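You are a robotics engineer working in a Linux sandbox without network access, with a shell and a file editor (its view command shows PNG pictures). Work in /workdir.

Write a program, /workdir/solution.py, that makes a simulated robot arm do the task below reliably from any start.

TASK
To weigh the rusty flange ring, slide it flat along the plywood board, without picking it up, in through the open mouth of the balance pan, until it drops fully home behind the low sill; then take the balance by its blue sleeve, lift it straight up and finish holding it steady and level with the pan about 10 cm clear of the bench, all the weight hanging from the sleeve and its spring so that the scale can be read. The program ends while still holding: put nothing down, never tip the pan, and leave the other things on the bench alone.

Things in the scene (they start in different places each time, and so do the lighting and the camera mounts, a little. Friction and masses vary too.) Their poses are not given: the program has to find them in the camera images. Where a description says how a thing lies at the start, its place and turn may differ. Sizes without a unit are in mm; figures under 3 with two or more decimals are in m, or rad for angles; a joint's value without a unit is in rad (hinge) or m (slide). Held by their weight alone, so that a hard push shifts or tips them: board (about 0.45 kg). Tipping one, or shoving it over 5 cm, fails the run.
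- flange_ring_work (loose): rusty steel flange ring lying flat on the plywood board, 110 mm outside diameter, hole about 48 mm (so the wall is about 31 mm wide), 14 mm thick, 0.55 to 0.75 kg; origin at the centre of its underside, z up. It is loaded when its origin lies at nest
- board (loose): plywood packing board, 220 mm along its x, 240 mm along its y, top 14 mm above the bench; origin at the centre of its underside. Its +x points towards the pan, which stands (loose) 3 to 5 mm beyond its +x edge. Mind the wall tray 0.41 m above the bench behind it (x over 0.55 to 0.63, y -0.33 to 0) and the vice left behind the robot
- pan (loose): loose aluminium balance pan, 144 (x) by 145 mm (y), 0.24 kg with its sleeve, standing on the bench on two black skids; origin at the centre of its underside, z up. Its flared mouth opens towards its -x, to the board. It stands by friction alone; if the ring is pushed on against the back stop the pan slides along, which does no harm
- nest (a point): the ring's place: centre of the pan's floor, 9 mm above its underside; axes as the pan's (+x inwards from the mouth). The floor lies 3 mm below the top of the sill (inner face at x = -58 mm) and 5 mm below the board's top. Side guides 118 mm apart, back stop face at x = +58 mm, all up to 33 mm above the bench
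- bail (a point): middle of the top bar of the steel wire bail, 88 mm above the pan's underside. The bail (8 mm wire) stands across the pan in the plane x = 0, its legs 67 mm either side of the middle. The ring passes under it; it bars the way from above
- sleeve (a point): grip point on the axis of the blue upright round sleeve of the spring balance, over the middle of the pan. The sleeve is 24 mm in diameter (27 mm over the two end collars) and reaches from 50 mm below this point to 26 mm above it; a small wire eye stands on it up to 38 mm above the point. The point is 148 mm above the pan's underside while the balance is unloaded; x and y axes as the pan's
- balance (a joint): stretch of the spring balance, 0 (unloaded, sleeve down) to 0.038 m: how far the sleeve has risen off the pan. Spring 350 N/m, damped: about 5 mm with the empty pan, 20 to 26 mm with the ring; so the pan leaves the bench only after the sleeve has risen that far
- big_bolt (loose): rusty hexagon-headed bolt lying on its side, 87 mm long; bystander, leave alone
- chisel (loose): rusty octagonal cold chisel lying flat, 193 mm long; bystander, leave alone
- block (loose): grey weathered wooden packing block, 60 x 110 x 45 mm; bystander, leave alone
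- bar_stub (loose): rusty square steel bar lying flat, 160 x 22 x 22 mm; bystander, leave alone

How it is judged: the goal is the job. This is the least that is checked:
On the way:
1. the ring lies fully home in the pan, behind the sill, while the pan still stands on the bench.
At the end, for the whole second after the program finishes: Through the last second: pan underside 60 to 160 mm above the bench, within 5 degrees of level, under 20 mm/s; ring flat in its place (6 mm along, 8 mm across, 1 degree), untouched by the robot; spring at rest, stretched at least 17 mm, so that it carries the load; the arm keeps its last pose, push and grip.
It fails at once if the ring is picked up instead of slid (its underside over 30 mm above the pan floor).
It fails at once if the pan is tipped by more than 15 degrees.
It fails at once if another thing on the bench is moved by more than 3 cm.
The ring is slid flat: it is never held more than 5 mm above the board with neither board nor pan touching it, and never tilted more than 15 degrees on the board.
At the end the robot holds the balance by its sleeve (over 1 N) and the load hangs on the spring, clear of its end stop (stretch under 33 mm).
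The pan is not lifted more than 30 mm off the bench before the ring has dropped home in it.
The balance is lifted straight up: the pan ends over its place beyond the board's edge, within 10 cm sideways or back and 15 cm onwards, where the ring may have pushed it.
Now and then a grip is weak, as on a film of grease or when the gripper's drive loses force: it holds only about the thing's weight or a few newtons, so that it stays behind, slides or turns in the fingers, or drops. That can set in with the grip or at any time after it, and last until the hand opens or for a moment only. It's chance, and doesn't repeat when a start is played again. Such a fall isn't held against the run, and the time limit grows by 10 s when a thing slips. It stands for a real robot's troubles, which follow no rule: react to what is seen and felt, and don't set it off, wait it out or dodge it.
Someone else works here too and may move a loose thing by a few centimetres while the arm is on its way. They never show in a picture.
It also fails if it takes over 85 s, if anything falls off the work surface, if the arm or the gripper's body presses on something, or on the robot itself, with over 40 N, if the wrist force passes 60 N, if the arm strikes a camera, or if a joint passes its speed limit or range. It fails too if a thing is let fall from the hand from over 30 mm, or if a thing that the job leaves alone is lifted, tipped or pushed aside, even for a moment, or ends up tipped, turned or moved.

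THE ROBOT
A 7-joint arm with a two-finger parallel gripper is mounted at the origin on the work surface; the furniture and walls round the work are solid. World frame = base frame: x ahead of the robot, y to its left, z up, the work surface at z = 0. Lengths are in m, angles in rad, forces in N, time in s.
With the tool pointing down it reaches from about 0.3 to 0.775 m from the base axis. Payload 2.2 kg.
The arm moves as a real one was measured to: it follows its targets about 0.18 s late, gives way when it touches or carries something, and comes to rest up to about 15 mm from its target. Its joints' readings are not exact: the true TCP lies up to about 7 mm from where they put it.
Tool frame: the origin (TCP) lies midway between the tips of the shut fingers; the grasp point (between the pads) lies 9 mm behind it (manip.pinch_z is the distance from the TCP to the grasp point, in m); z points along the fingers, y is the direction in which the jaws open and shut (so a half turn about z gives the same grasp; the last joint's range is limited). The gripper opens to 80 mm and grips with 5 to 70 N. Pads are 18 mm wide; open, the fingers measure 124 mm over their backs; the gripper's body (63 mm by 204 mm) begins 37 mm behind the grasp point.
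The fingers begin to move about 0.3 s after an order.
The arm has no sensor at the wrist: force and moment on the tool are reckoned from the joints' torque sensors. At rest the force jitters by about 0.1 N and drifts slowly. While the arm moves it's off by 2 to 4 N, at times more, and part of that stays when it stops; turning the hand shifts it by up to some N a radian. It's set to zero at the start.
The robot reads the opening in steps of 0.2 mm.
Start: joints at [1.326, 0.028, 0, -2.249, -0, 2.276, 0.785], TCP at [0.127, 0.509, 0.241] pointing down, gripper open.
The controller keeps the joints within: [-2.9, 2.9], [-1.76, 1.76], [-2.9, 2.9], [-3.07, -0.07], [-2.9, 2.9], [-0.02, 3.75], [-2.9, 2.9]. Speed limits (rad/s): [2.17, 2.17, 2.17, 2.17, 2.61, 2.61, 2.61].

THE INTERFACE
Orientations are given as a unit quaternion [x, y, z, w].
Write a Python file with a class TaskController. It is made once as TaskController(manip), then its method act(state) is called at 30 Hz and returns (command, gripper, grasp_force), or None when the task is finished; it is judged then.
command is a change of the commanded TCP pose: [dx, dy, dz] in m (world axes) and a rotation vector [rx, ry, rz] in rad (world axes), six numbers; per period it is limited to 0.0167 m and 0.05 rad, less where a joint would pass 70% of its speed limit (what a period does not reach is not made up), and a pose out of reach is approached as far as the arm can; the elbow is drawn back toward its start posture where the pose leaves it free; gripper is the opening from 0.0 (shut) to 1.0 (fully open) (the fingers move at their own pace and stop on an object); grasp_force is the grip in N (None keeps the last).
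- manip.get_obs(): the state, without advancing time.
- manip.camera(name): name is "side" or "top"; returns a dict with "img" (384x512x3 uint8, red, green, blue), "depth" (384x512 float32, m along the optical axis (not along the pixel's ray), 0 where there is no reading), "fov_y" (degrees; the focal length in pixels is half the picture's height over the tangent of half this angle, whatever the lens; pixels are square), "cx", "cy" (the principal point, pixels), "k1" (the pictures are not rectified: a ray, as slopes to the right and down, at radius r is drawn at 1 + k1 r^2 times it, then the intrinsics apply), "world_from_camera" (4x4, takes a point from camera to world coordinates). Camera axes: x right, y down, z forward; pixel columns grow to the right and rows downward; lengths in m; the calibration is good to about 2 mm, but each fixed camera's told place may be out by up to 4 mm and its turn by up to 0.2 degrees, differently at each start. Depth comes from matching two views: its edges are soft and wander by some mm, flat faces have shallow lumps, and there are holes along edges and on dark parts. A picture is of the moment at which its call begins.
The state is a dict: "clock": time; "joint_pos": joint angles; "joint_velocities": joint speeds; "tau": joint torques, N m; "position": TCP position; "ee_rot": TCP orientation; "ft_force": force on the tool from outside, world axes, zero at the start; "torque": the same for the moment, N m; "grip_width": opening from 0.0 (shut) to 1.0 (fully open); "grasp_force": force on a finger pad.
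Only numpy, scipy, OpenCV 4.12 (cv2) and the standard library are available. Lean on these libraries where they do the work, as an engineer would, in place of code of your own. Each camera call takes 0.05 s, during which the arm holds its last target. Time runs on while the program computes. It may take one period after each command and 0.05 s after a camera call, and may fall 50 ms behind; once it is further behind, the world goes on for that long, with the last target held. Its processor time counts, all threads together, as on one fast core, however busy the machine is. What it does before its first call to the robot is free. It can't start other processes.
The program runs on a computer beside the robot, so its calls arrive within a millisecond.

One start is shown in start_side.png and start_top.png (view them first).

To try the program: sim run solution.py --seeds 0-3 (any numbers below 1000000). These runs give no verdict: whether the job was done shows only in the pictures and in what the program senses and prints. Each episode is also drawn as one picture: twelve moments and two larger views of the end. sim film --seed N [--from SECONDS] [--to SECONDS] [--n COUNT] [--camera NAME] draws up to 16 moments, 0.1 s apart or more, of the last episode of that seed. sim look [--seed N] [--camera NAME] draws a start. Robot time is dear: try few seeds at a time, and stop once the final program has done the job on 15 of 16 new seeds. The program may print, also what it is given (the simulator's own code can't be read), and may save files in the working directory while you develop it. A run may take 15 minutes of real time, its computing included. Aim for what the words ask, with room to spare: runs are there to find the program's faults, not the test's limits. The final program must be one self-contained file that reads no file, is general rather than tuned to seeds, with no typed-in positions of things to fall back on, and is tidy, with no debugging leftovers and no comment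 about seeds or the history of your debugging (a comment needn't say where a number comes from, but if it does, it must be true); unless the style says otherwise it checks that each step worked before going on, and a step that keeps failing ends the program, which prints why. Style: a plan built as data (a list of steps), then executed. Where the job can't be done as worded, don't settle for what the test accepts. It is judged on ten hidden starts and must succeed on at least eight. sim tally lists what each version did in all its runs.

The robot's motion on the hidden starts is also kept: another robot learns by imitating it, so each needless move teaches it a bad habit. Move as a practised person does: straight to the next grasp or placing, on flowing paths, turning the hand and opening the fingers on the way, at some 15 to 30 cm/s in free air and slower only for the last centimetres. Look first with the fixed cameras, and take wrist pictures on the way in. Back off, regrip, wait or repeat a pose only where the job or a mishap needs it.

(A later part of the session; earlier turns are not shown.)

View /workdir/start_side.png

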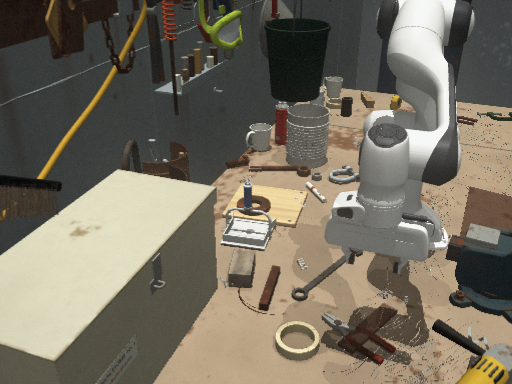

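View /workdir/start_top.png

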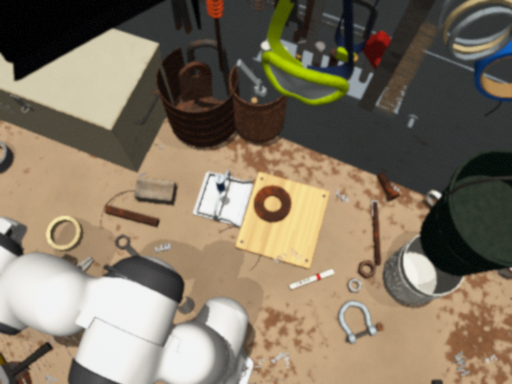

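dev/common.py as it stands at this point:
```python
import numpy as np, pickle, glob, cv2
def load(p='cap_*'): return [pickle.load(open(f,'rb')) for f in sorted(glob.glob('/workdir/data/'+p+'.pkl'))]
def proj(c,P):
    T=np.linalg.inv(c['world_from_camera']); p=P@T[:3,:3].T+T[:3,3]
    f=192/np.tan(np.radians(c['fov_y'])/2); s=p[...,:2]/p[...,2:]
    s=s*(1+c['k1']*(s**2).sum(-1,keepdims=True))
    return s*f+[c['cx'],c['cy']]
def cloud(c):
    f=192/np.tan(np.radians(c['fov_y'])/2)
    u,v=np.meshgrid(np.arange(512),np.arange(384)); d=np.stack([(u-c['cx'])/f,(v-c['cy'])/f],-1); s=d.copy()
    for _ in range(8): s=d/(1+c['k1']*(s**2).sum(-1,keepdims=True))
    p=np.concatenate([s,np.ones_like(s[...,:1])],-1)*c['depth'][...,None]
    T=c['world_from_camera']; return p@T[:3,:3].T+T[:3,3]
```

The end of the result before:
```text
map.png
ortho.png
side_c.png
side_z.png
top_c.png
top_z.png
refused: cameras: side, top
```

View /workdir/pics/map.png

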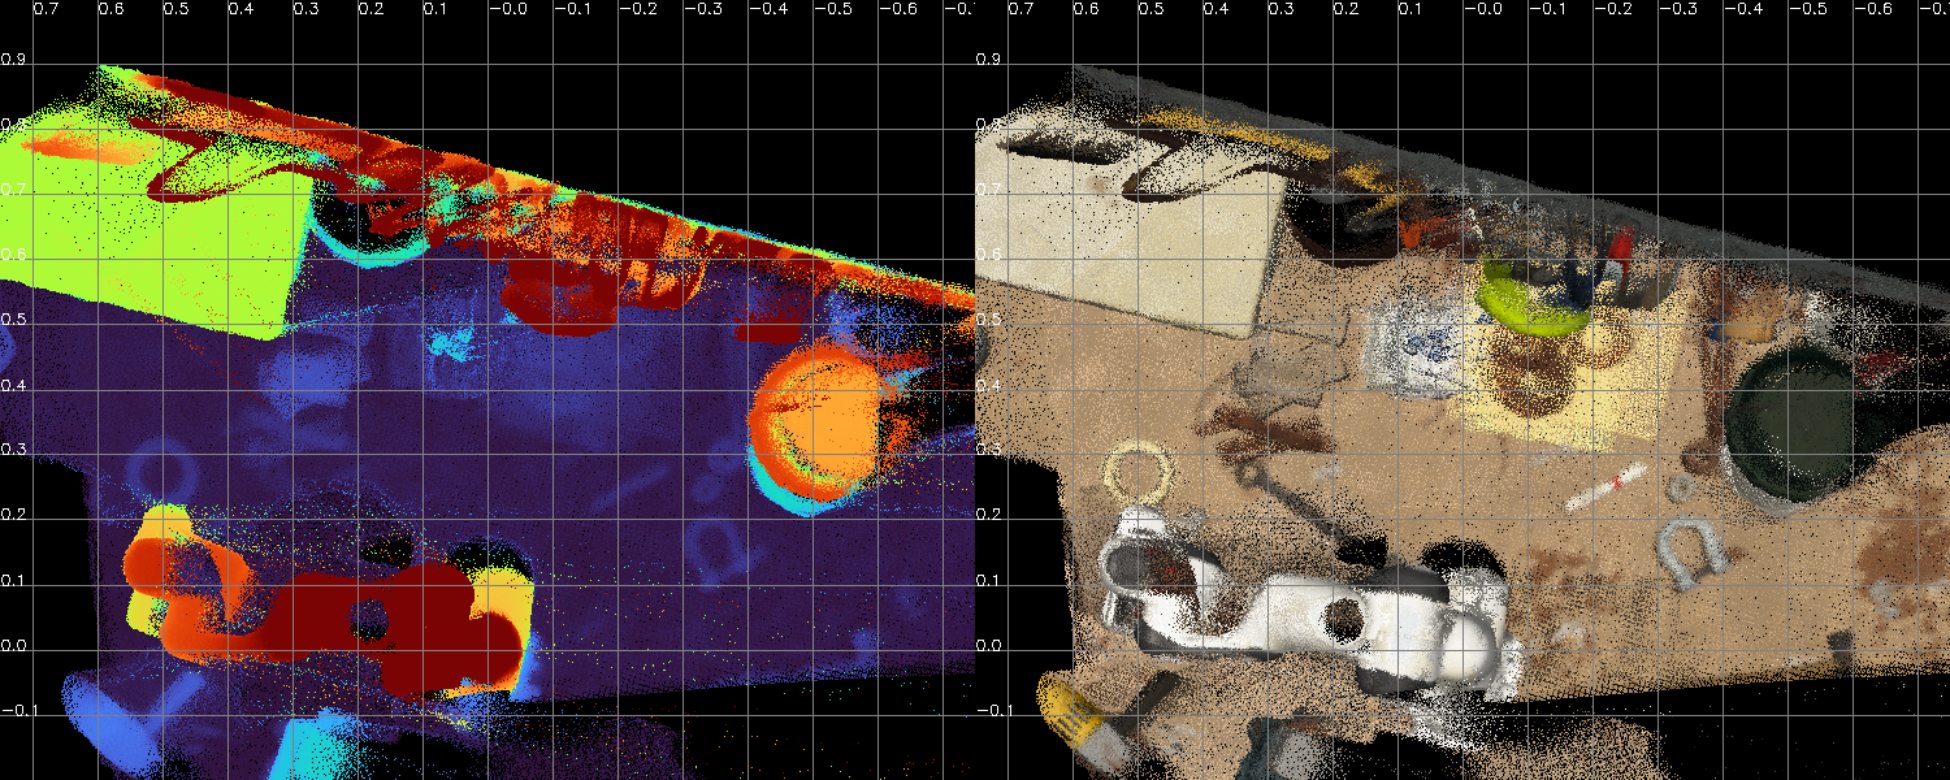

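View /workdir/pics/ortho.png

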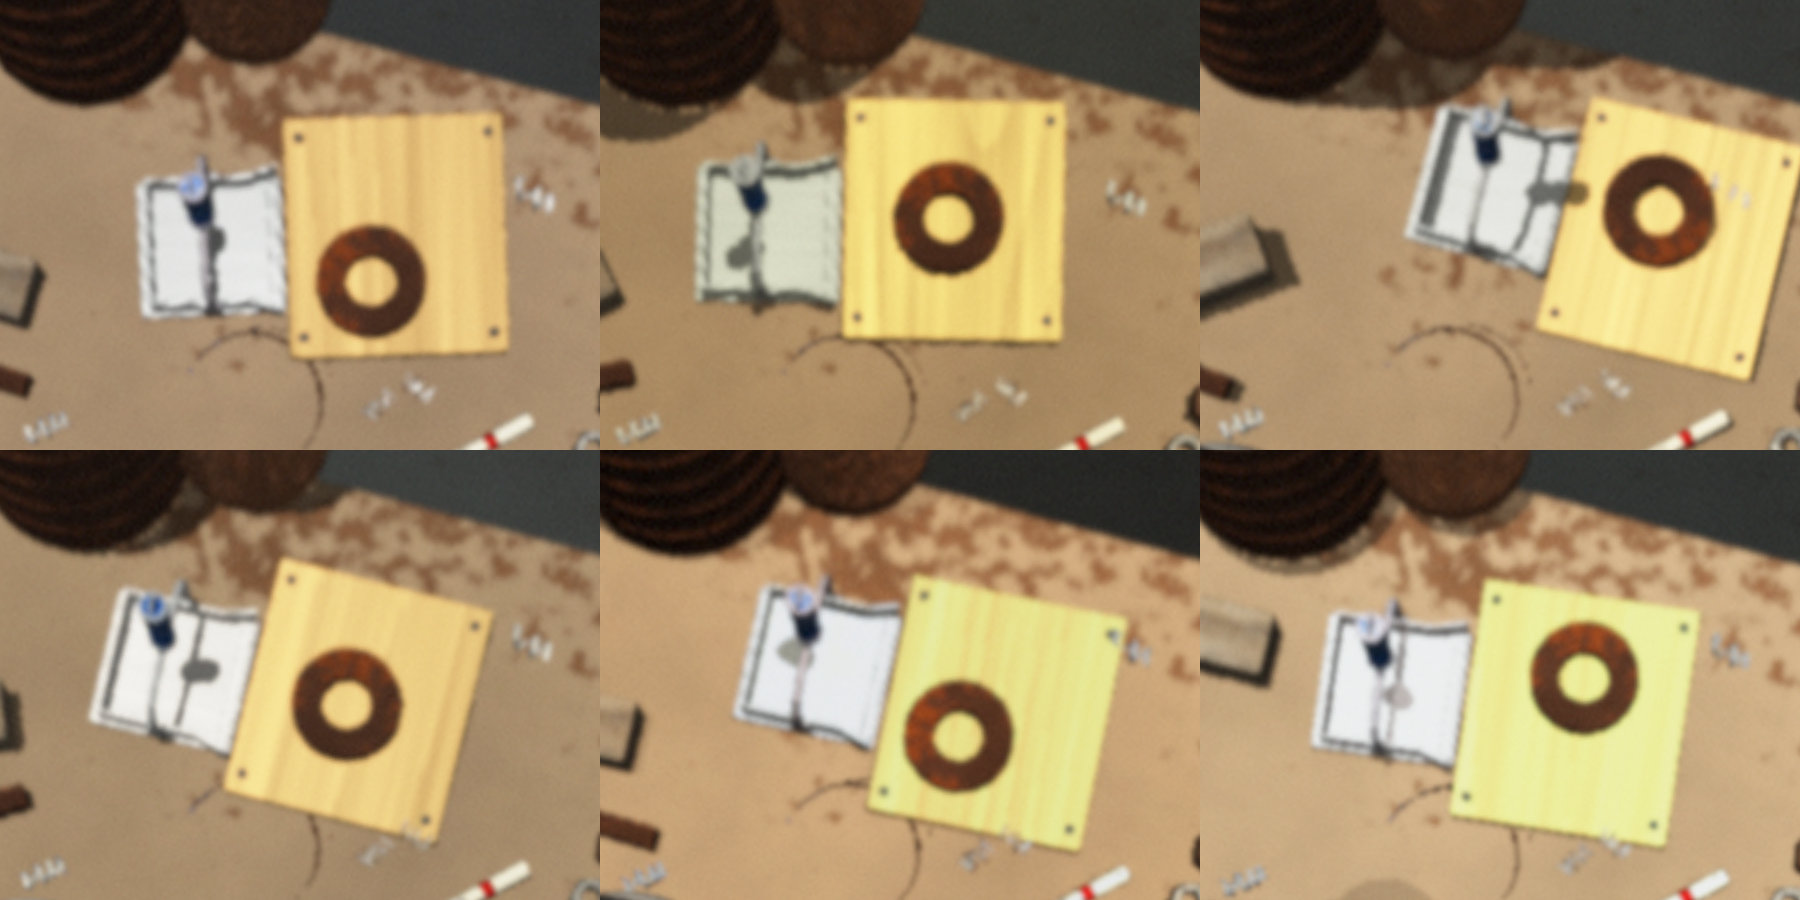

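```bash
cd /workdir/dev; cat > v3.py <<'E'
from common import *
D=load()
P=np.concatenate([cloud(d[n])[d[n]['depth']>0] for d in D for n in('top','side')])
print('min x (2nd pct) by y / z')
zs=np.arange(0.2,0.85,0.05)
print('      ',' '.join('%5.2f'%z for z in zs))
for y in np.arange(-0.45,0.4,0.05):
    row=[]
    for z in zs:
        m=(P[:,1]>y)&(P[:,1]<y+.05)&(P[:,2]>z)&(P[:,2]<z+.05)&(P[:,0]>0.3)
        row.append('%5.2f'%np.sort(P[m,0])[15] if m.sum()>30 else '  -  ')
    print('%5.2f '%y,' '.join(row))
ims=[];fs=[]
for d in D:
    c=d['top'];x,y=np.meshgrid(0.62-np.arange(560)*0.0005,0.2-np.arange(600)*0.0005,indexing='ij')
    uv=proj(c,np.stack([x,y,x*0+0.009],-1)).astype(np.float32)
    I=cv2.remap(c['img'][...,::-1].copy(),uv[...,0],uv[...,1],cv2.INTER_CUBIC)
    ims.append(I);F=I.astype(float);f=(F[...,2]-F[...,0])/(F[...,2]+F[...,0]+10)
    fs.append(np.clip(128+f*400,0,255).astype(np.uint8))
cv2.imwrite('../pics/ortho.png',np.vstack([np.hstack(ims[:3]),np.hstack(ims[3:])]))
cv2.imwrite('../pics/ortho2.png',np.vstack([np.hstack(fs[:3]),np.hstack(fs[3:])]))
E
python3 v3.py
```

View /workdir/pics/ortho.png

View /workdir/pics/ortho2.png

```text
min x (2nd pct) by y / z
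        0.20  0.25  0.30  0.35  0.40  0.45  0.50  0.55  0.60  0.65  0.70  0.75  0.80
-0.45   0.32  0.30  0.30  0.30  0.30  0.30  0.30  0.54  0.49  0.47  0.49  0.45  0.44
-0.40   0.62  0.61  0.61  0.62  0.60  0.61  0.62  0.60  0.60  0.48  0.48  0.48  0.46
-0.35   0.63  0.62  0.60  0.57  0.54  0.54  0.54  0.54  0.53  0.54  0.48  0.47  0.48
-0.30   0.65  0.64  0.64  0.58  0.54  0.53  0.53  0.53  0.52  0.53  0.52  0.49  0.52
-0.25   0.66  0.65  0.63  0.59  0.56  0.53  0.53  0.53  0.53  0.53  0.53   -     -  
-0.20   0.67  0.67  0.67  0.62  0.58  0.54  0.49  0.49  0.48  0.54  0.54   -     -  
-0.15   0.67  0.69  0.68  0.63  0.60  0.62  0.48  0.48  0.48  0.56  0.56   -     -  
-0.10   0.66  0.70  0.69  0.65  0.61  0.55  0.50  0.49  0.49  0.57  0.58   -     -  
-0.05   0.64  0.70  0.67  0.65  0.62  0.62  0.52  0.52  0.52  0.58   -     -     -  
-0.00   0.64  0.71  0.72  0.66  0.64  0.64  0.65  0.64  0.63  0.61   -     -    0.42
 0.05   0.62  0.71  0.70  0.65  0.64  0.64  0.65  0.62  0.61  0.58  0.53   -    0.43
 0.10   0.60  0.74  0.74  0.74  0.73  0.65  0.64  0.64  0.63  0.65  0.65   -    0.39
 0.15   0.59  0.72  0.74  0.76  0.75  0.66  0.64  0.64  0.63  0.64  0.51  0.40  0.37
 0.20   0.60  0.65  0.77  0.78  0.77  0.76  0.74  0.74  0.73  0.69  0.49  0.35  0.35
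 0.25   0.60  0.53  0.60  0.79  0.79  0.77  0.80  0.78  0.77  0.73  0.39  0.33  0.35
 0.30   0.48  0.48  0.48  0.81  0.79  0.78  0.81  0.79  0.48  0.42  0.35  0.34  0.35
 0.35   0.49  0.48  0.48  0.81  0.79  0.82  0.82  0.80  0.43  0.41  0.72   -     -
```

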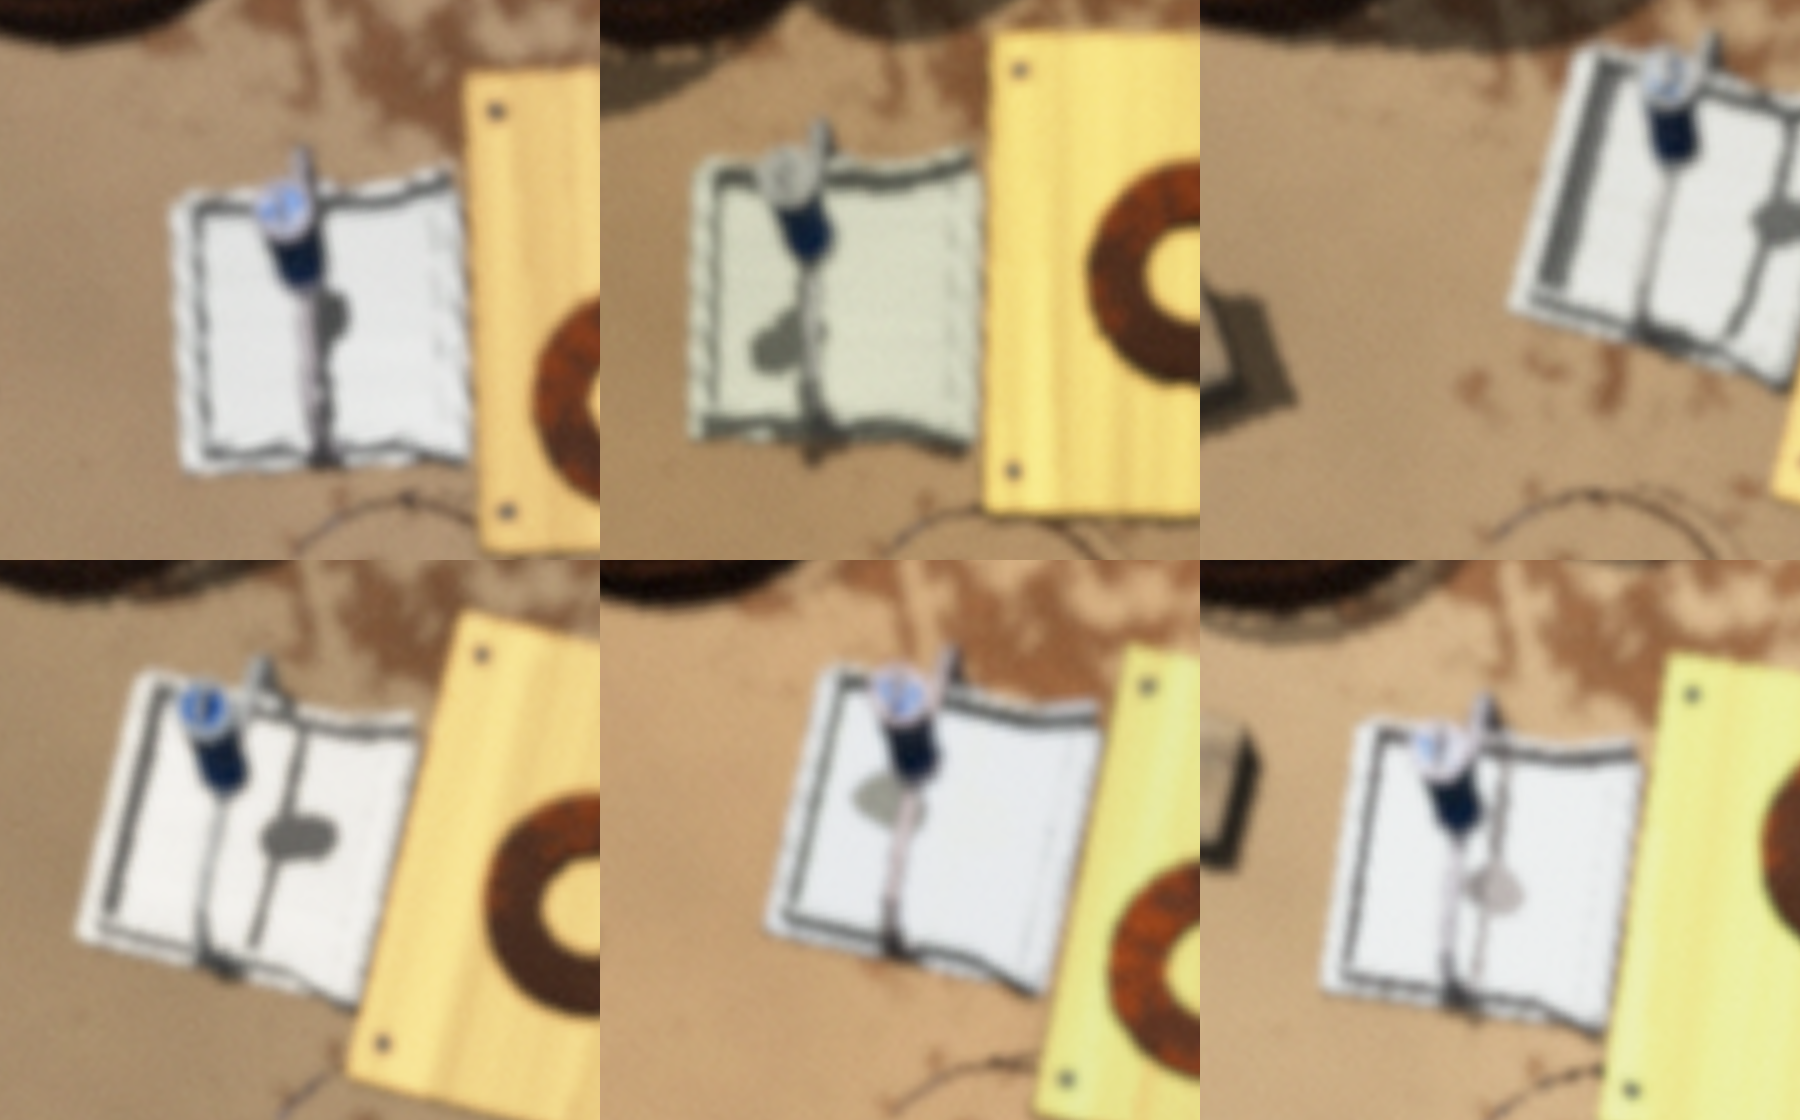

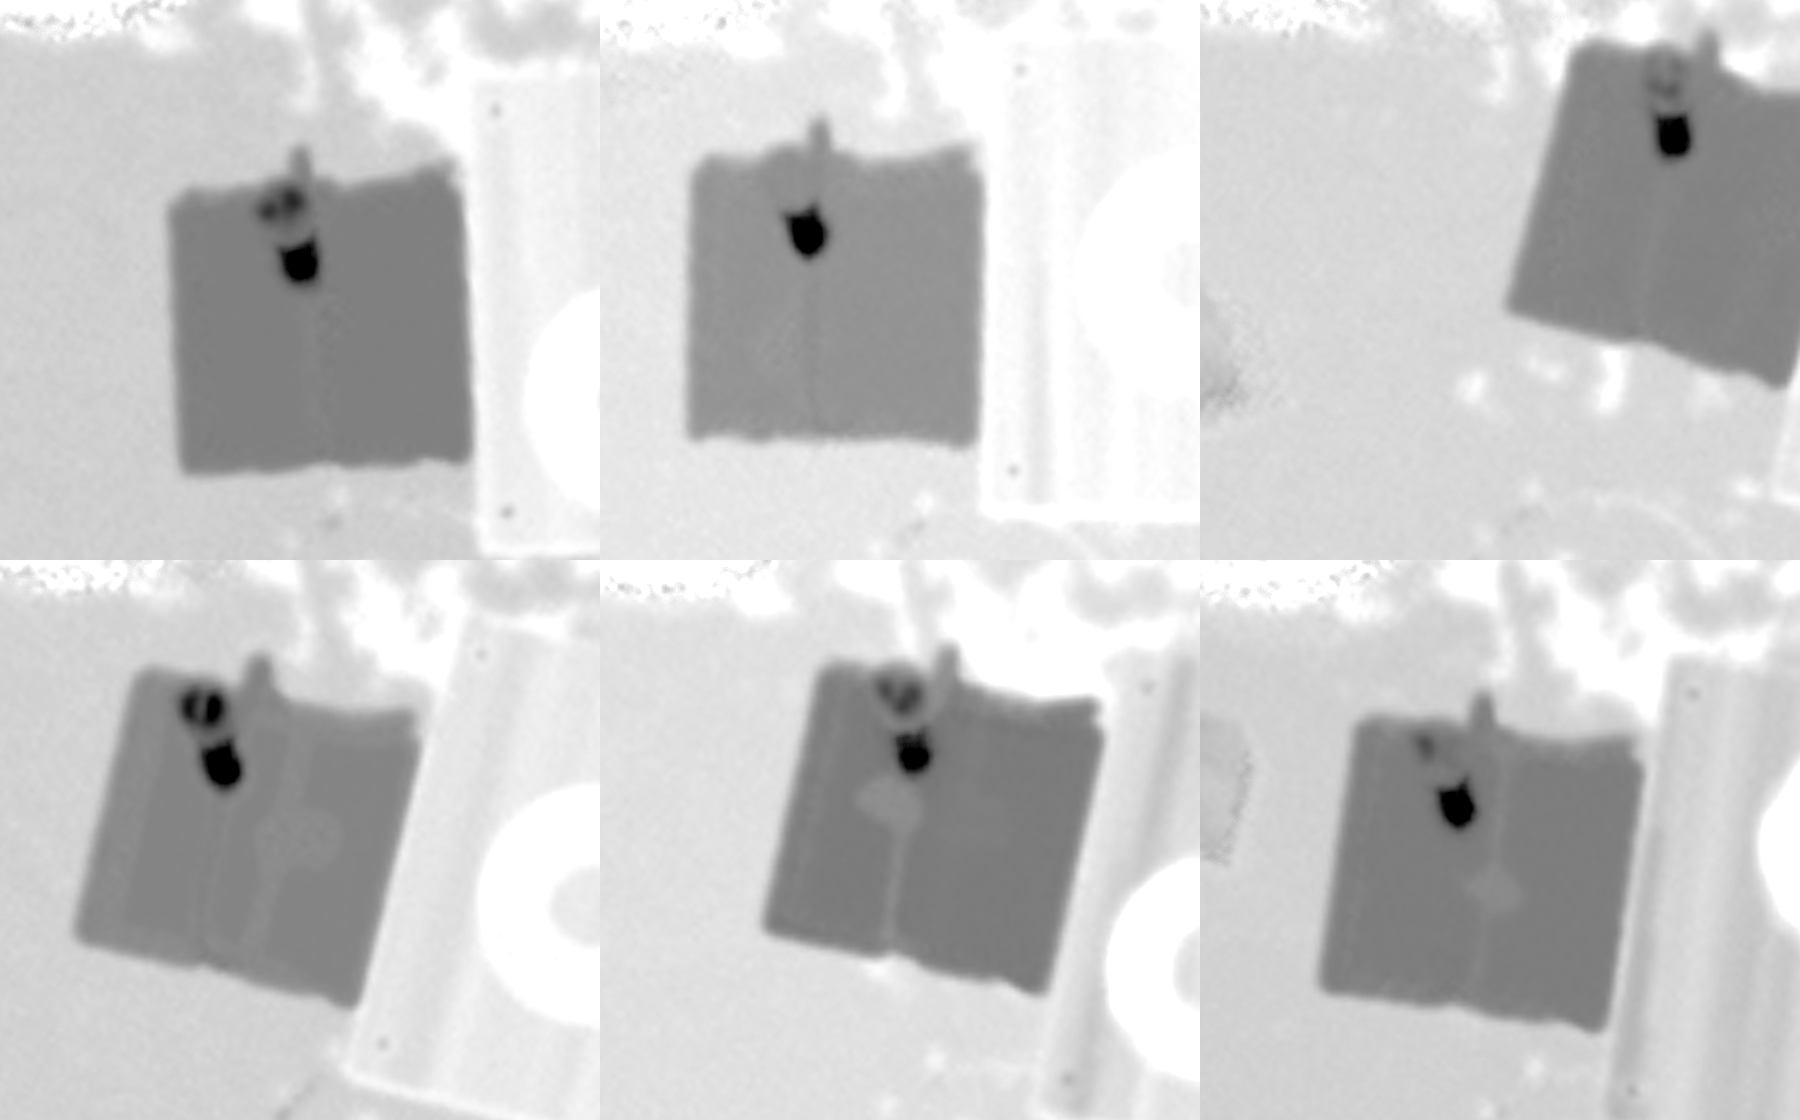

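```bash
cd /workdir/dev; cat > v4.py <<'E'
from common import *
D=load()
for n in ('top','side'):
  rows=[]
  for d in D:
    c=d[n];P=cloud(c);L=np.log(c['img'].astype(np.float32)+6)
    b=(np.abs(P[...,2])<0.008)&(c['depth']>0)
    ref=np.median(L[b],0);print(n,np.exp(ref).round(), np.median(P[b][:,2]).round(4))
    L=L-ref
    u,v=proj(c,np.array([0.47,-0.05,0.03])).astype(int);s=(slice(v-60,v+60),slice(u-90,u+90))
    f=[L[...,0]-L[...,1],L[...,1]-L[...,2],L[...,2]-L[...,0],L[...,1]/3]
    rows.append(np.vstack([cv2.resize(cv2.applyColorMap(np.clip(128+x[s]*200,0,255).astype(np.uint8),cv2.COLORMAP_TURBO),None,fx=1.8,fy=1.8) for x in f]))
  bar=cv2.applyColorMap(np.tile(np.linspace(0,255,rows[0].shape[1]*6),(20,1)).astype(np.uint8),cv2.COLORMAP_TURBO)
  for t in np.arange(-.6,.61,.1): cv2.putText(bar,'%.1f'%t,(int((128+t*200)/255*bar.shape[1]),15),0,.5,(0,0,0))
  cv2.imwrite(f'../pics/f_{n}.png',np.vstack([np.hstack(rows),bar]))
E
python3 v4.py
```

View /workdir/pics/f_top.png

View /workdir/pics/f_side.png

```text
top [172. 145. 115.] 0.0014
top [174. 142. 103.] 0.005
top [181. 152. 116.] 0.0029
top [171. 145. 112.] 0.0034
top [203. 166. 124.] 0.002
top [206. 175. 136.] -0.0016
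side [173. 148. 121.] 0.0038
side [180. 150. 118.] -0.0012
side [170. 148. 121.] -0.0034
side [163. 141. 116.] -0.0043
side [225. 190. 151.] 0.0028
side [176. 150. 121.] -0.004
```

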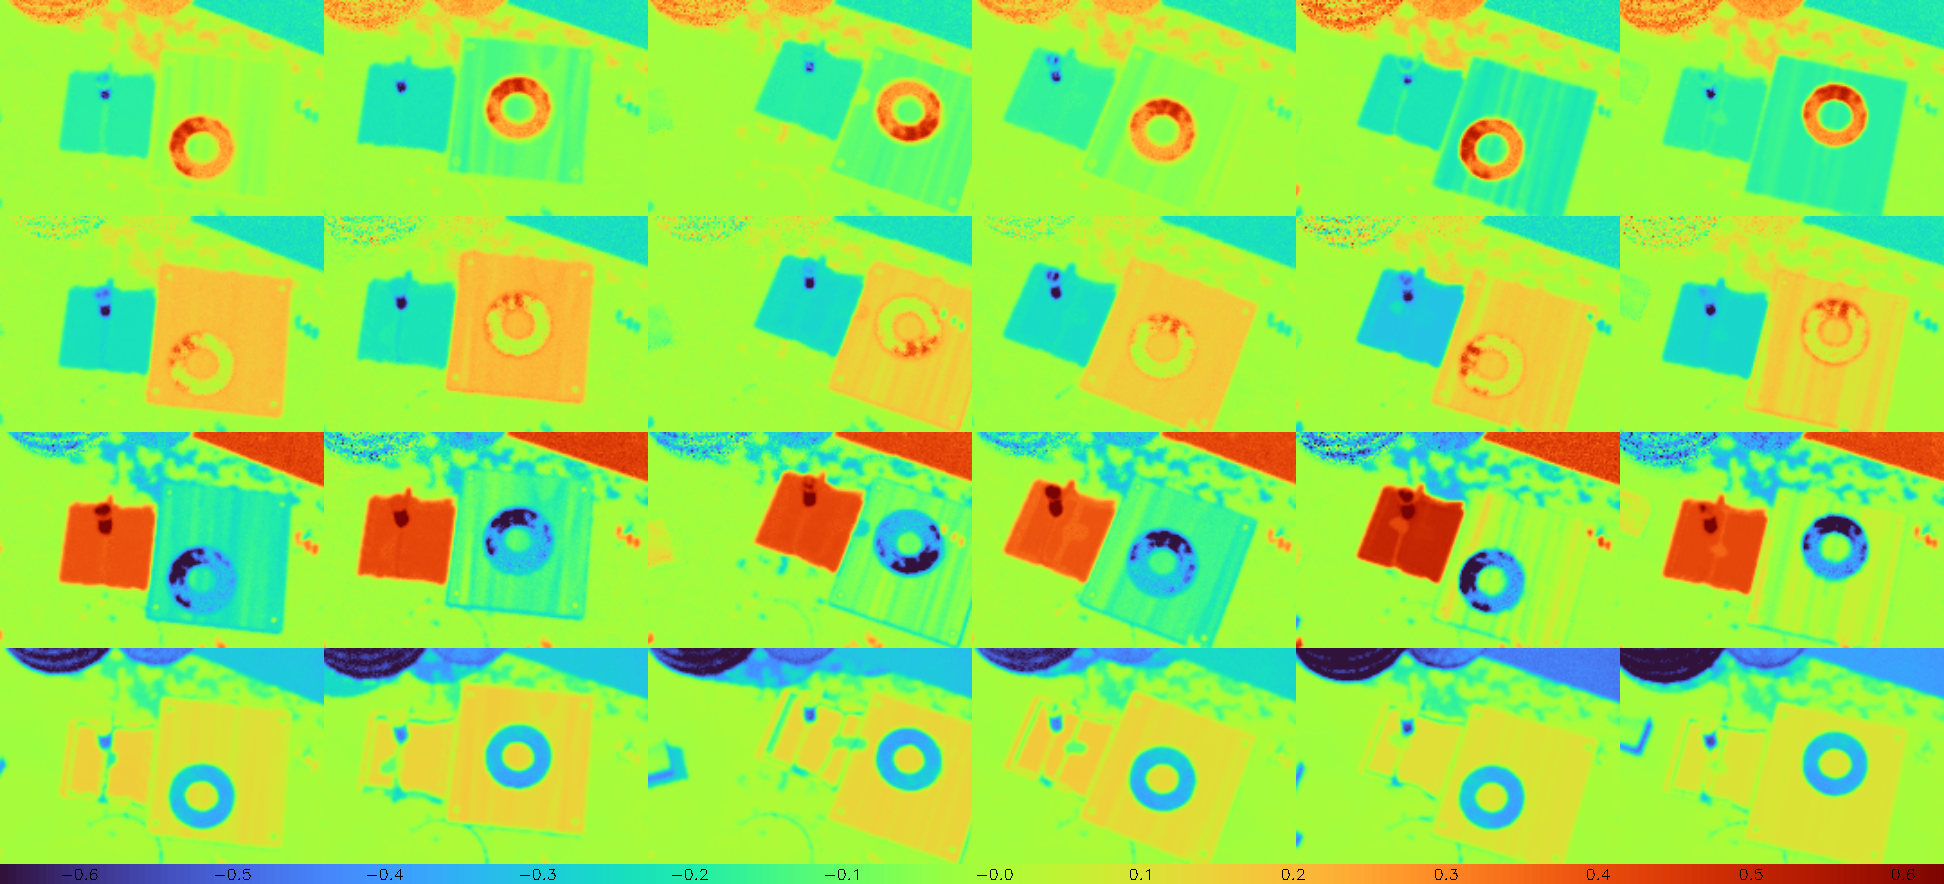

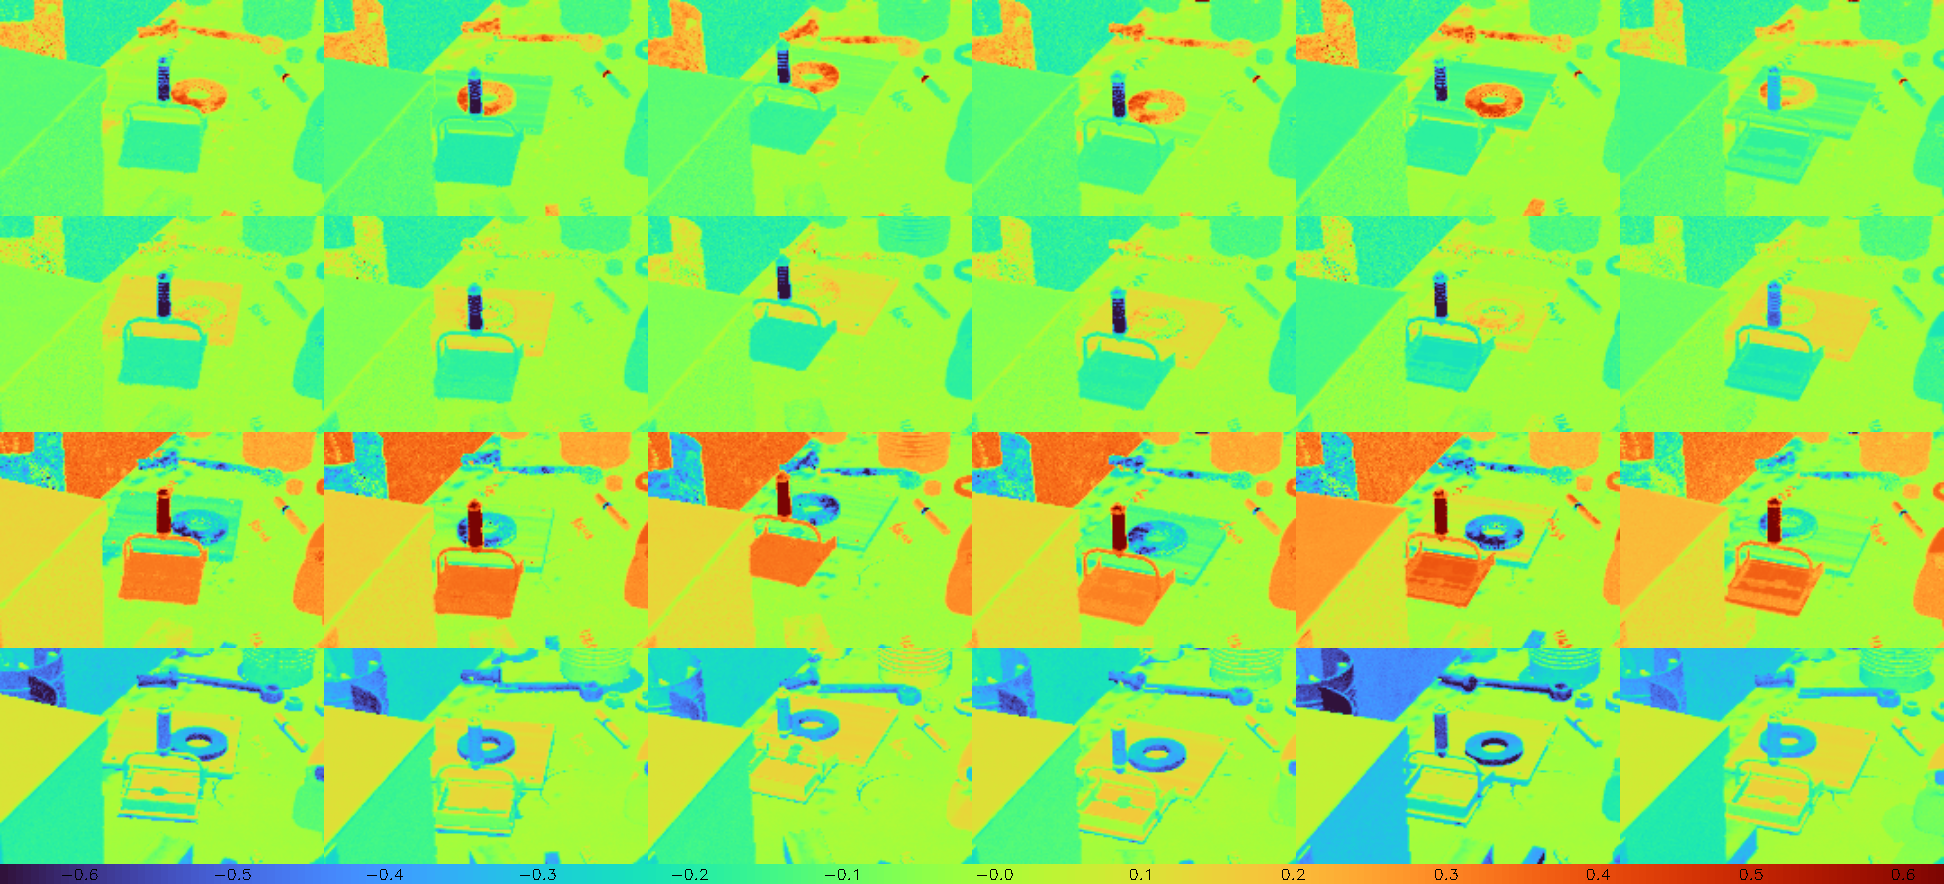

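```bash
cd /workdir/dev; cat > p1.py <<'E'
"""Slide the flange ring into the balance pan, then lift the balance by its sleeve.

The ring is pushed from behind with the two spread fingertips, which cradle it like a
V-block. The hand then rises to the sleeve, grips it from above and lifts it.
The job is written down in PLAN, near the end of the file.
"""
from collections import Counter, deque
from dataclasses import dataclass
from itertools import product
from typing import Callable

import cv2
import numpy as np
from scipy.interpolate import BPoly
from scipy.spatial.transform import Rotation

cv2.setNumThreads(1)

# Sizes of the things, m. Heights are above the bench.
RING_RADIUS, HOLE_RADIUS, RING_THICKNESS = 0.055, 0.024, 0.014
BOARD_SIZE, BOARD_TOP = np.array([0.220, 0.240]), 0.014
PAN_HALF, PAN_FLOOR, PAN_WALL_TOP = 0.072, 0.009, 0.033
BACK_STOP, SIDE_GUIDE, MOUTH_HALF = 0.058, 0.059, 0.069
BAIL_TOP, BAIL_HALF = 0.088, 0.067
SLEEVE_POINT, SLEEVE_RADIUS, SLEEVE_BLUE = 0.148, 0.012, (0.103, 0.169)
RING_HOME = BACK_STOP - RING_RADIUS


class StepFailed(Exception):
    """A step's check did not pass; `resume` names the step to go on from."""

    def __init__(self, why, resume=None):
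        super().__init__(why)
        self.resume = resume


# ------------------------------------------------------------------ geometry

def turn(yaw):
    return np.array([[np.cos(yaw), -np.sin(yaw)], [np.sin(yaw), np.cos(yaw)]])


def heading(yaw):
    return turn(yaw)[:, 0]


def ramp(x, low, high):
    return np.clip((x - low) / (high - low), 0.0, 1.0)


def limited(vector, most):
    return vector * min(1.0, most / max(np.linalg.norm(vector), 1e-12))


def prism(outline, bottom, top):
    return np.array([[x, y, z] for z in (bottom, top) for x, y in outline])


def box(xs, ys, zs):
    return prism(list(product(xs, ys)), *zs)


def circle(radius, count=24):
    angles = np.linspace(0.0, 2 * np.pi, count + 1)
    return radius * np.column_stack([np.cos(angles), np.sin(angles)])


def placed(solids, xy, yaw=0.0, z=0.0):
    return [np.column_stack([s[:, :2] @ turn(yaw).T + xy, s[:, 2] + z]) for s in solids]


# Each thing is a list of convex solids, given by their corners.
RING = [prism([*circle(RING_RADIUS)[i:i + 2], *circle(HOLE_RADIUS)[i:i + 2]], 0.0, RING_THICKNESS)
        for i in range(24)]
SLEEVE = [prism(circle(SLEEVE_RADIUS), *SLEEVE_BLUE)]
PAN_WALLS = [box((BACK_STOP, BACK_STOP + 0.004), (-0.063, 0.063), (PAN_FLOOR, PAN_WALL_TOP))] + [
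    prism([(x, side * (y + thick)) for x, y in ends for thick in (0.0, 0.004)], PAN_FLOOR, PAN_WALL_TOP)
    for side in (-1, 1)
    for ends in ([(BACK_STOP, SIDE_GUIDE), (-0.035, SIDE_GUIDE)],
                 [(-0.035, SIDE_GUIDE), (-PAN_HALF, MOUTH_HALF)])]
PAN = PAN_WALLS + [box((-PAN_HALF, PAN_HALF), (-0.066, 0.066), (0.005, PAN_FLOOR))]
BAIL = [box((-0.004, 0.004), (-BAIL_HALF, BAIL_HALF), (BAIL_TOP - 0.008, BAIL_TOP + 0.004)),
        prism(circle(0.014), BAIL_TOP, 0.180)] + [
    box((-0.004, 0.004), (y - 0.004, y + 0.004), (PAN_FLOOR, BAIL_TOP)) for y in (-BAIL_HALF, BAIL_HALF)]


# ---------------------------------------------------------------- perception

# How much a pixel looks like each thing, from its log colour relative to the bench's.
def rusty(r, g, b):
    return ramp(r - g, -0.02, 0.10) * ramp(-g, 0.0, 0.6)


def plywood(r, g, b):
    return ramp(2 * g - r - b, 0.05, 0.20)


def aluminium(r, g, b):
    return ramp(b - r, 0.08, 0.28)


def blue(r, g, b):
    return ramp(b - r, 0.55, 0.80)


class Camera:
    """A fixed camera: its latest picture, and the fitting of silhouettes to it."""

    CELL = 0.002

    def __init__(self, manip, name):
        self.manip, self.name = manip, name
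        shot = manip.camera(name)
        rows, cols = shot["depth"].shape
        self.focal = rows / 2 / np.tan(np.radians(shot["fov_y"]) / 2)
        self.centre, self.k1 = np.array([shot["cx"], shot["cy"]]), shot["k1"]
        self.axes, self.eye = shot["world_from_camera"][:3, :3], shot["world_from_camera"][:3, 3]
        drawn = (np.dstack(np.meshgrid(np.arange(cols), np.arange(rows))) - self.centre) / self.focal
        radii = np.linspace(0.0, 0.9, 200)
        stretch = 1 + self.k1 * radii ** 2
        slopes = drawn / np.interp(np.hypot(*drawn.T).T, radii * stretch, stretch)[..., None]
        self.ray_rise = (slopes @ self.axes[2, :2] + self.axes[2, 2]).astype(np.float32)
        self.load(shot)
        self.bench_colour = np.median(self.img[np.abs(self.height) < 0.010][::7], axis=0)

    def load(self, shot):
        self.img = shot["img"]
        self.height = np.where(shot["depth"] > 0, self.eye[2] + shot["depth"] * self.ray_rise, -1.0)

    def snap(self):
        self.load(self.manip.camera(self.name))
        return self

    def plan_view(self, centre, cells, z, looks_like, ceiling, cell=CELL):
        """The picture laid out on the level plane z (rows along x, columns along y).

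        Returns how like the thing each cell looks, and whether it is in plain sight,
        that is, not covered by something higher than `ceiling`.
        """
        steps = np.arange(-cells, cells + 1) * cell
        x, y = np.meshgrid(centre[0] + steps, centre[1] + steps, indexing="ij")
        local = (np.dstack([x, y, np.full_like(x, z)]) - self.eye) @ self.axes
        slopes = local[..., :2] / local[..., 2:]
        slopes *= 1 + self.k1 * np.sum(slopes ** 2, axis=2, keepdims=True)
        pixels = (slopes * self.focal + self.centre).astype(np.float32)
        colour = cv2.remap(self.img, pixels, None, cv2.INTER_LINEAR)
        colour = np.log((colour + 6.0) / (self.bench_colour + 6.0))
        clear = cv2.erode((self.height < ceiling).astype(np.uint8), np.ones((3, 3), np.uint8))
        clear = cv2.remap(clear, pixels, None, cv2.INTER_NEAREST)
        return looks_like(*np.moveaxis(colour, 2, 0)).astype(np.float32), clear.astype(np.float32)

    def silhouette(self, solids, centre, cells, z):
        """What the solids cover in plan_view's layout."""
        fine, size = 4, 2 * cells + 1
        canvas = np.zeros((size * fine, size * fine), np.uint8)
        for corners in solids:
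            rays = corners - self.eye
            flat = self.eye[:2] + rays[:, :2] * (z - self.eye[2]) / rays[:, 2:]
            spots = ((flat - centre) / self.CELL + cells + 0.5) * fine - 0.5
            cv2.fillConvexPoly(canvas, cv2.convexHull(np.rint(spots[:, ::-1] * 16).astype(np.int32)), 255, shift=4)
        return cv2.resize(canvas, (size, size), interpolation=cv2.INTER_AREA).astype(np.float32) / 255

    def fit(self, solids, looks_like, guess, reach, yaws=(0.0,), z=0.0, ceiling=None, behind=()):
        """Find a thing standing at height z within `reach` of `guess`: (xy, yaw, score).

        The score is the correlation of its silhouette with the picture, leaving out
        what is higher than `ceiling` or covered by the solids it lies `behind`.
        """
        corners = np.vstack(solids)
        low, high = corners[:, 2].min() + z, corners[:, 2].max() + z
        plane = (low + high) / 2
        slant = np.linalg.norm(guess - self.eye[:2]) / (self.eye[2] - plane)
        radius = np.hypot(corners[:, 0], corners[:, 1]).max() + slant * (high - plane) + 0.012
        half, search = int(radius / self.CELL), int(reach / self.CELL)
        seen, clear = self.plan_view(guess, half + search, plane, looks_like, ceiling or high + 0.025)
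        if behind:
            clear *= self.silhouette(behind, guess, half + search, plane) < 0.05

        def total(image, template):
            return cv2.matchTemplate(image, template, cv2.TM_CCORR)

        maps = []
        for yaw in yaws:
            shape = cv2.GaussianBlur(self.silhouette(placed(solids, guess, yaw, z), guess, half, plane), None, 1.0)
            window = cv2.dilate((shape > 0.5).astype(np.float32), np.ones((11, 11), np.uint8))
            count = total(clear, window) + 1e-3
            s, t = total(clear * seen, window), total(clear, shape)
            spread = ((total(clear * seen ** 2, window) - s * s / count)
                      * (total(clear, shape ** 2) - t * t / count))
            score = (total(clear * seen, shape) - s * t / count) / np.sqrt(np.maximum(spread, 100.0))
            maps.append(np.where(t > 0.35 * shape.sum(), score, 0.0))
        maps = np.array(maps)
        k, i, j = np.unravel_index(np.argmax(maps), maps.shape)
        xy = guess + self.CELL * (np.array([peak(maps[k, :, j]), peak(maps[k, i, :])]) - search)
        yaw = np.interp(peak(maps.max(axis=(1, 2))), np.arange(len(yaws)), yaws)
        return xy, yaw, float(maps[k, i, j])


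def peak(values):
    """Index of the maximum, to a fraction of a sample."""
    i = int(np.argmax(values))
    if not 0 < i < len(values) - 1:
        return float(i)
    before, at, after = values[i - 1:i + 2]
    return i + 0.5 * (after - before) / max(2 * at - before - after, 1e-9)


def find_board(top):
    """Centre of the board and the direction of its x axis (either way round)."""
    cell, cells = 0.004, 195
    seen, clear = top.plan_view(np.zeros(2), cells, BOARD_TOP, plywood, BOARD_TOP + 0.03, cell)
    mask = cv2.morphologyEx((seen * clear > 0.5).astype(np.uint8), cv2.MORPH_OPEN, np.ones((3, 3), np.uint8))
    outlines, _ = cv2.findContours(mask, cv2.RETR_EXTERNAL, cv2.CHAIN_APPROX_SIMPLE)
    for outline in sorted(outlines, key=cv2.contourArea, reverse=True):
        corners = (cv2.boxPoints(cv2.minAreaRect(outline))[:, ::-1] - cells) * cell
        short, long = sorted(np.diff(corners[:3], axis=0), key=np.linalg.norm)
        if np.allclose(np.linalg.norm([short, long], axis=1), BOARD_SIZE, atol=0.025):
            return corners.mean(axis=0), np.arctan2(short[1], short[0])
    raise StepFailed("the board is not in sight")
E
cat > t1.py <<'E'
from common import *
from p1 import *
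import time
class M:
    def __init__(s,d,suf=''): s.d=d;s.suf=suf
    def camera(s,n): return s.d[n+s.suf]
np.set_printoptions(precision=1,suppress=True)
for d in load():
  for suf in ('','2'):
    t0=time.process_time()
    top=Camera(M(d,suf),'top');side=Camera(M(d,suf),'side');t1=time.process_time()
    b,yaw=find_board(top);t2=time.process_time()
    ring,_,s1=top.fit(RING,rusty,b,0.12,z=BOARD_TOP);t3=time.process_time()
    f=[top.fit(PAN,aluminium,b+0.186*heading(y),0.06,[y],ceiling=0.06) for y in (yaw,yaw+np.pi)]
    pan,yaw,s2=max(f,key=lambda r:r[2]);t4=time.process_time()
    pan,pyaw,s2=top.fit(PAN,aluminium,pan,0.012,yaw+np.radians([-4,-2,0,2,4]),ceiling=0.06);t5=time.process_time()
    sl,_,s3=side.fit(SLEEVE,blue,pan,0.06,ceiling=.25);t6=time.process_time()
    r2,_,s4=side.fit(RING,rusty,ring,0.06,z=BOARD_TOP,behind=placed(PAN_WALLS+BAIL,sl,pyaw));t7=time.process_time()
    print('board',b*1e3,'%.1f %.1f'%(np.degrees(yaw),np.degrees(pyaw)),'pan-b',(pan-b)@turn(yaw)*1e3,'ring-pan',(ring-pan)@turn(pyaw)*1e3,'side-top',(sl-pan)*1e3,(r2-ring)*1e3,'%.2f %.2f %.2f %.2f'%(s1,s2,s3,s4), np.diff([t0,t1,t2,t3,t4,t5,t6,t7])*1e3)
E
OMP_NUM_THREADS=1 python3 t1.py
```

```text
board [ 464.4 -146. ] 91.5 93.1 pan-b [186.6   5.3] ring-pan [-158.8   46.5] side-top [-2.2 13.6] [ 0.5 -6.1] 0.92 0.97 0.77 0.95 [21.3 16.3  6.3 18.4 26.4  6.9  7.7]
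board [ 464.4 -146. ] 91.5 93.1 pan-b [186.7   5.3] ring-pan [-158.8   46.6] side-top [-2.3 13.5] [ 0.1 -6.6] 0.92 0.96 0.77 0.90 [14.5 12.   5.3 18.3 25.6  6.5  7.4]
board [ 480. -104.] 90.0 89.3 pan-b [187.5  12.4] ring-pan [-181.8  -13.4] side-top [ 1.9 -6. ] [ 2.1 -7.3] 0.90 0.98 0.83 0.95 [12.2 10.6  5.2 17.9 25.7  6.2  7.1]
board [ 479.6 -104. ] 88.9 89.2 pan-b [187.2  15.7] ring-pan [-181.6  -13.6] side-top [ 1.8 -6.1] [ 2.1 -7.6] 0.91 0.98 0.83 0.95 [14.4 11.4  5.3 17.8 25.6  6.5  7.6]
board [ 461.5 -220.2] 76.4 75.4 pan-b [187.2  -6.4] ring-pan [-169.4  -17.7] side-top [-2.  26.4] [ 3.5 20.4] 0.93 0.96 0.79 0.86 [12.4 11.2  5.1 18.2 26.9  6.9  7.3]
board [ 461.4 -220.4] 76.0 75.5 pan-b [187.3  -4.5] ring-pan [-169.2  -17.8] side-top [-1.9 28.8] [ 3.4 20.2] 0.93 0.97 0.79 0.85 [14.2 11.7  5.  16.3 24.1  6.3  6.8]
board [ 450. -108.] 76.0 76.8 pan-b [187.5  15.7] ring-pan [-178.1   -3.2] side-top [-10.3  29.3] [-5.8 15.6] 0.92 0.95 0.78 0.92 [12.5 10.8  5.1 16.5 24.5  6.3  7.1]
board [ 449.4 -108.4] 76.0 76.8 pan-b [188.   15.3] ring-pan [-178.2   -3.2] side-top [-10.3  29.5] [-5.8 15.6] 0.92 0.95 0.78 0.92 [13.5 12.2  4.9 17.5 25.7  6.4  7.3]
board [ 437.  -146.7] 78.4 78.0 pan-b [186.7 -10.2] ring-pan [-154.3   41.8] side-top [ 0.3 18.7] [2.6 2.4] 0.87 0.95 0.77 0.94 [11.7 10.7  5.1 17.2 25.6  6.8  7.2]
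board [ 436.7 -146.6] 78.4 78.0 pan-b [186.7 -10.4] ring-pan [-154.2   41.8] side-top [ 0.  19.1] [2.5 2.2] 0.87 0.95 0.76 0.93 [13.9 11.7  5.3 18.  24.8  6.8  7.2]
board [ 437.  -124.7] 81.4 82.1 pan-b [186.6   2.8] ring-pan [-191.1  -34.7] side-top [6.7 4.7] [7.4 7.2] 0.84 0.97 0.74 0.83 [13.2 12.   5.5 18.4 26.2  6.6  7.3]
board [ 437.2 -124.4] 81.2 82.1 pan-b [186.3   3.6] ring-pan [-191.   -34.7] side-top [6.6 4.6] [7.2 7.4] 0.84 0.96 0.73 0.83 [15.5 11.3  5.6 18.6 25.9  6.6  7.6]
```

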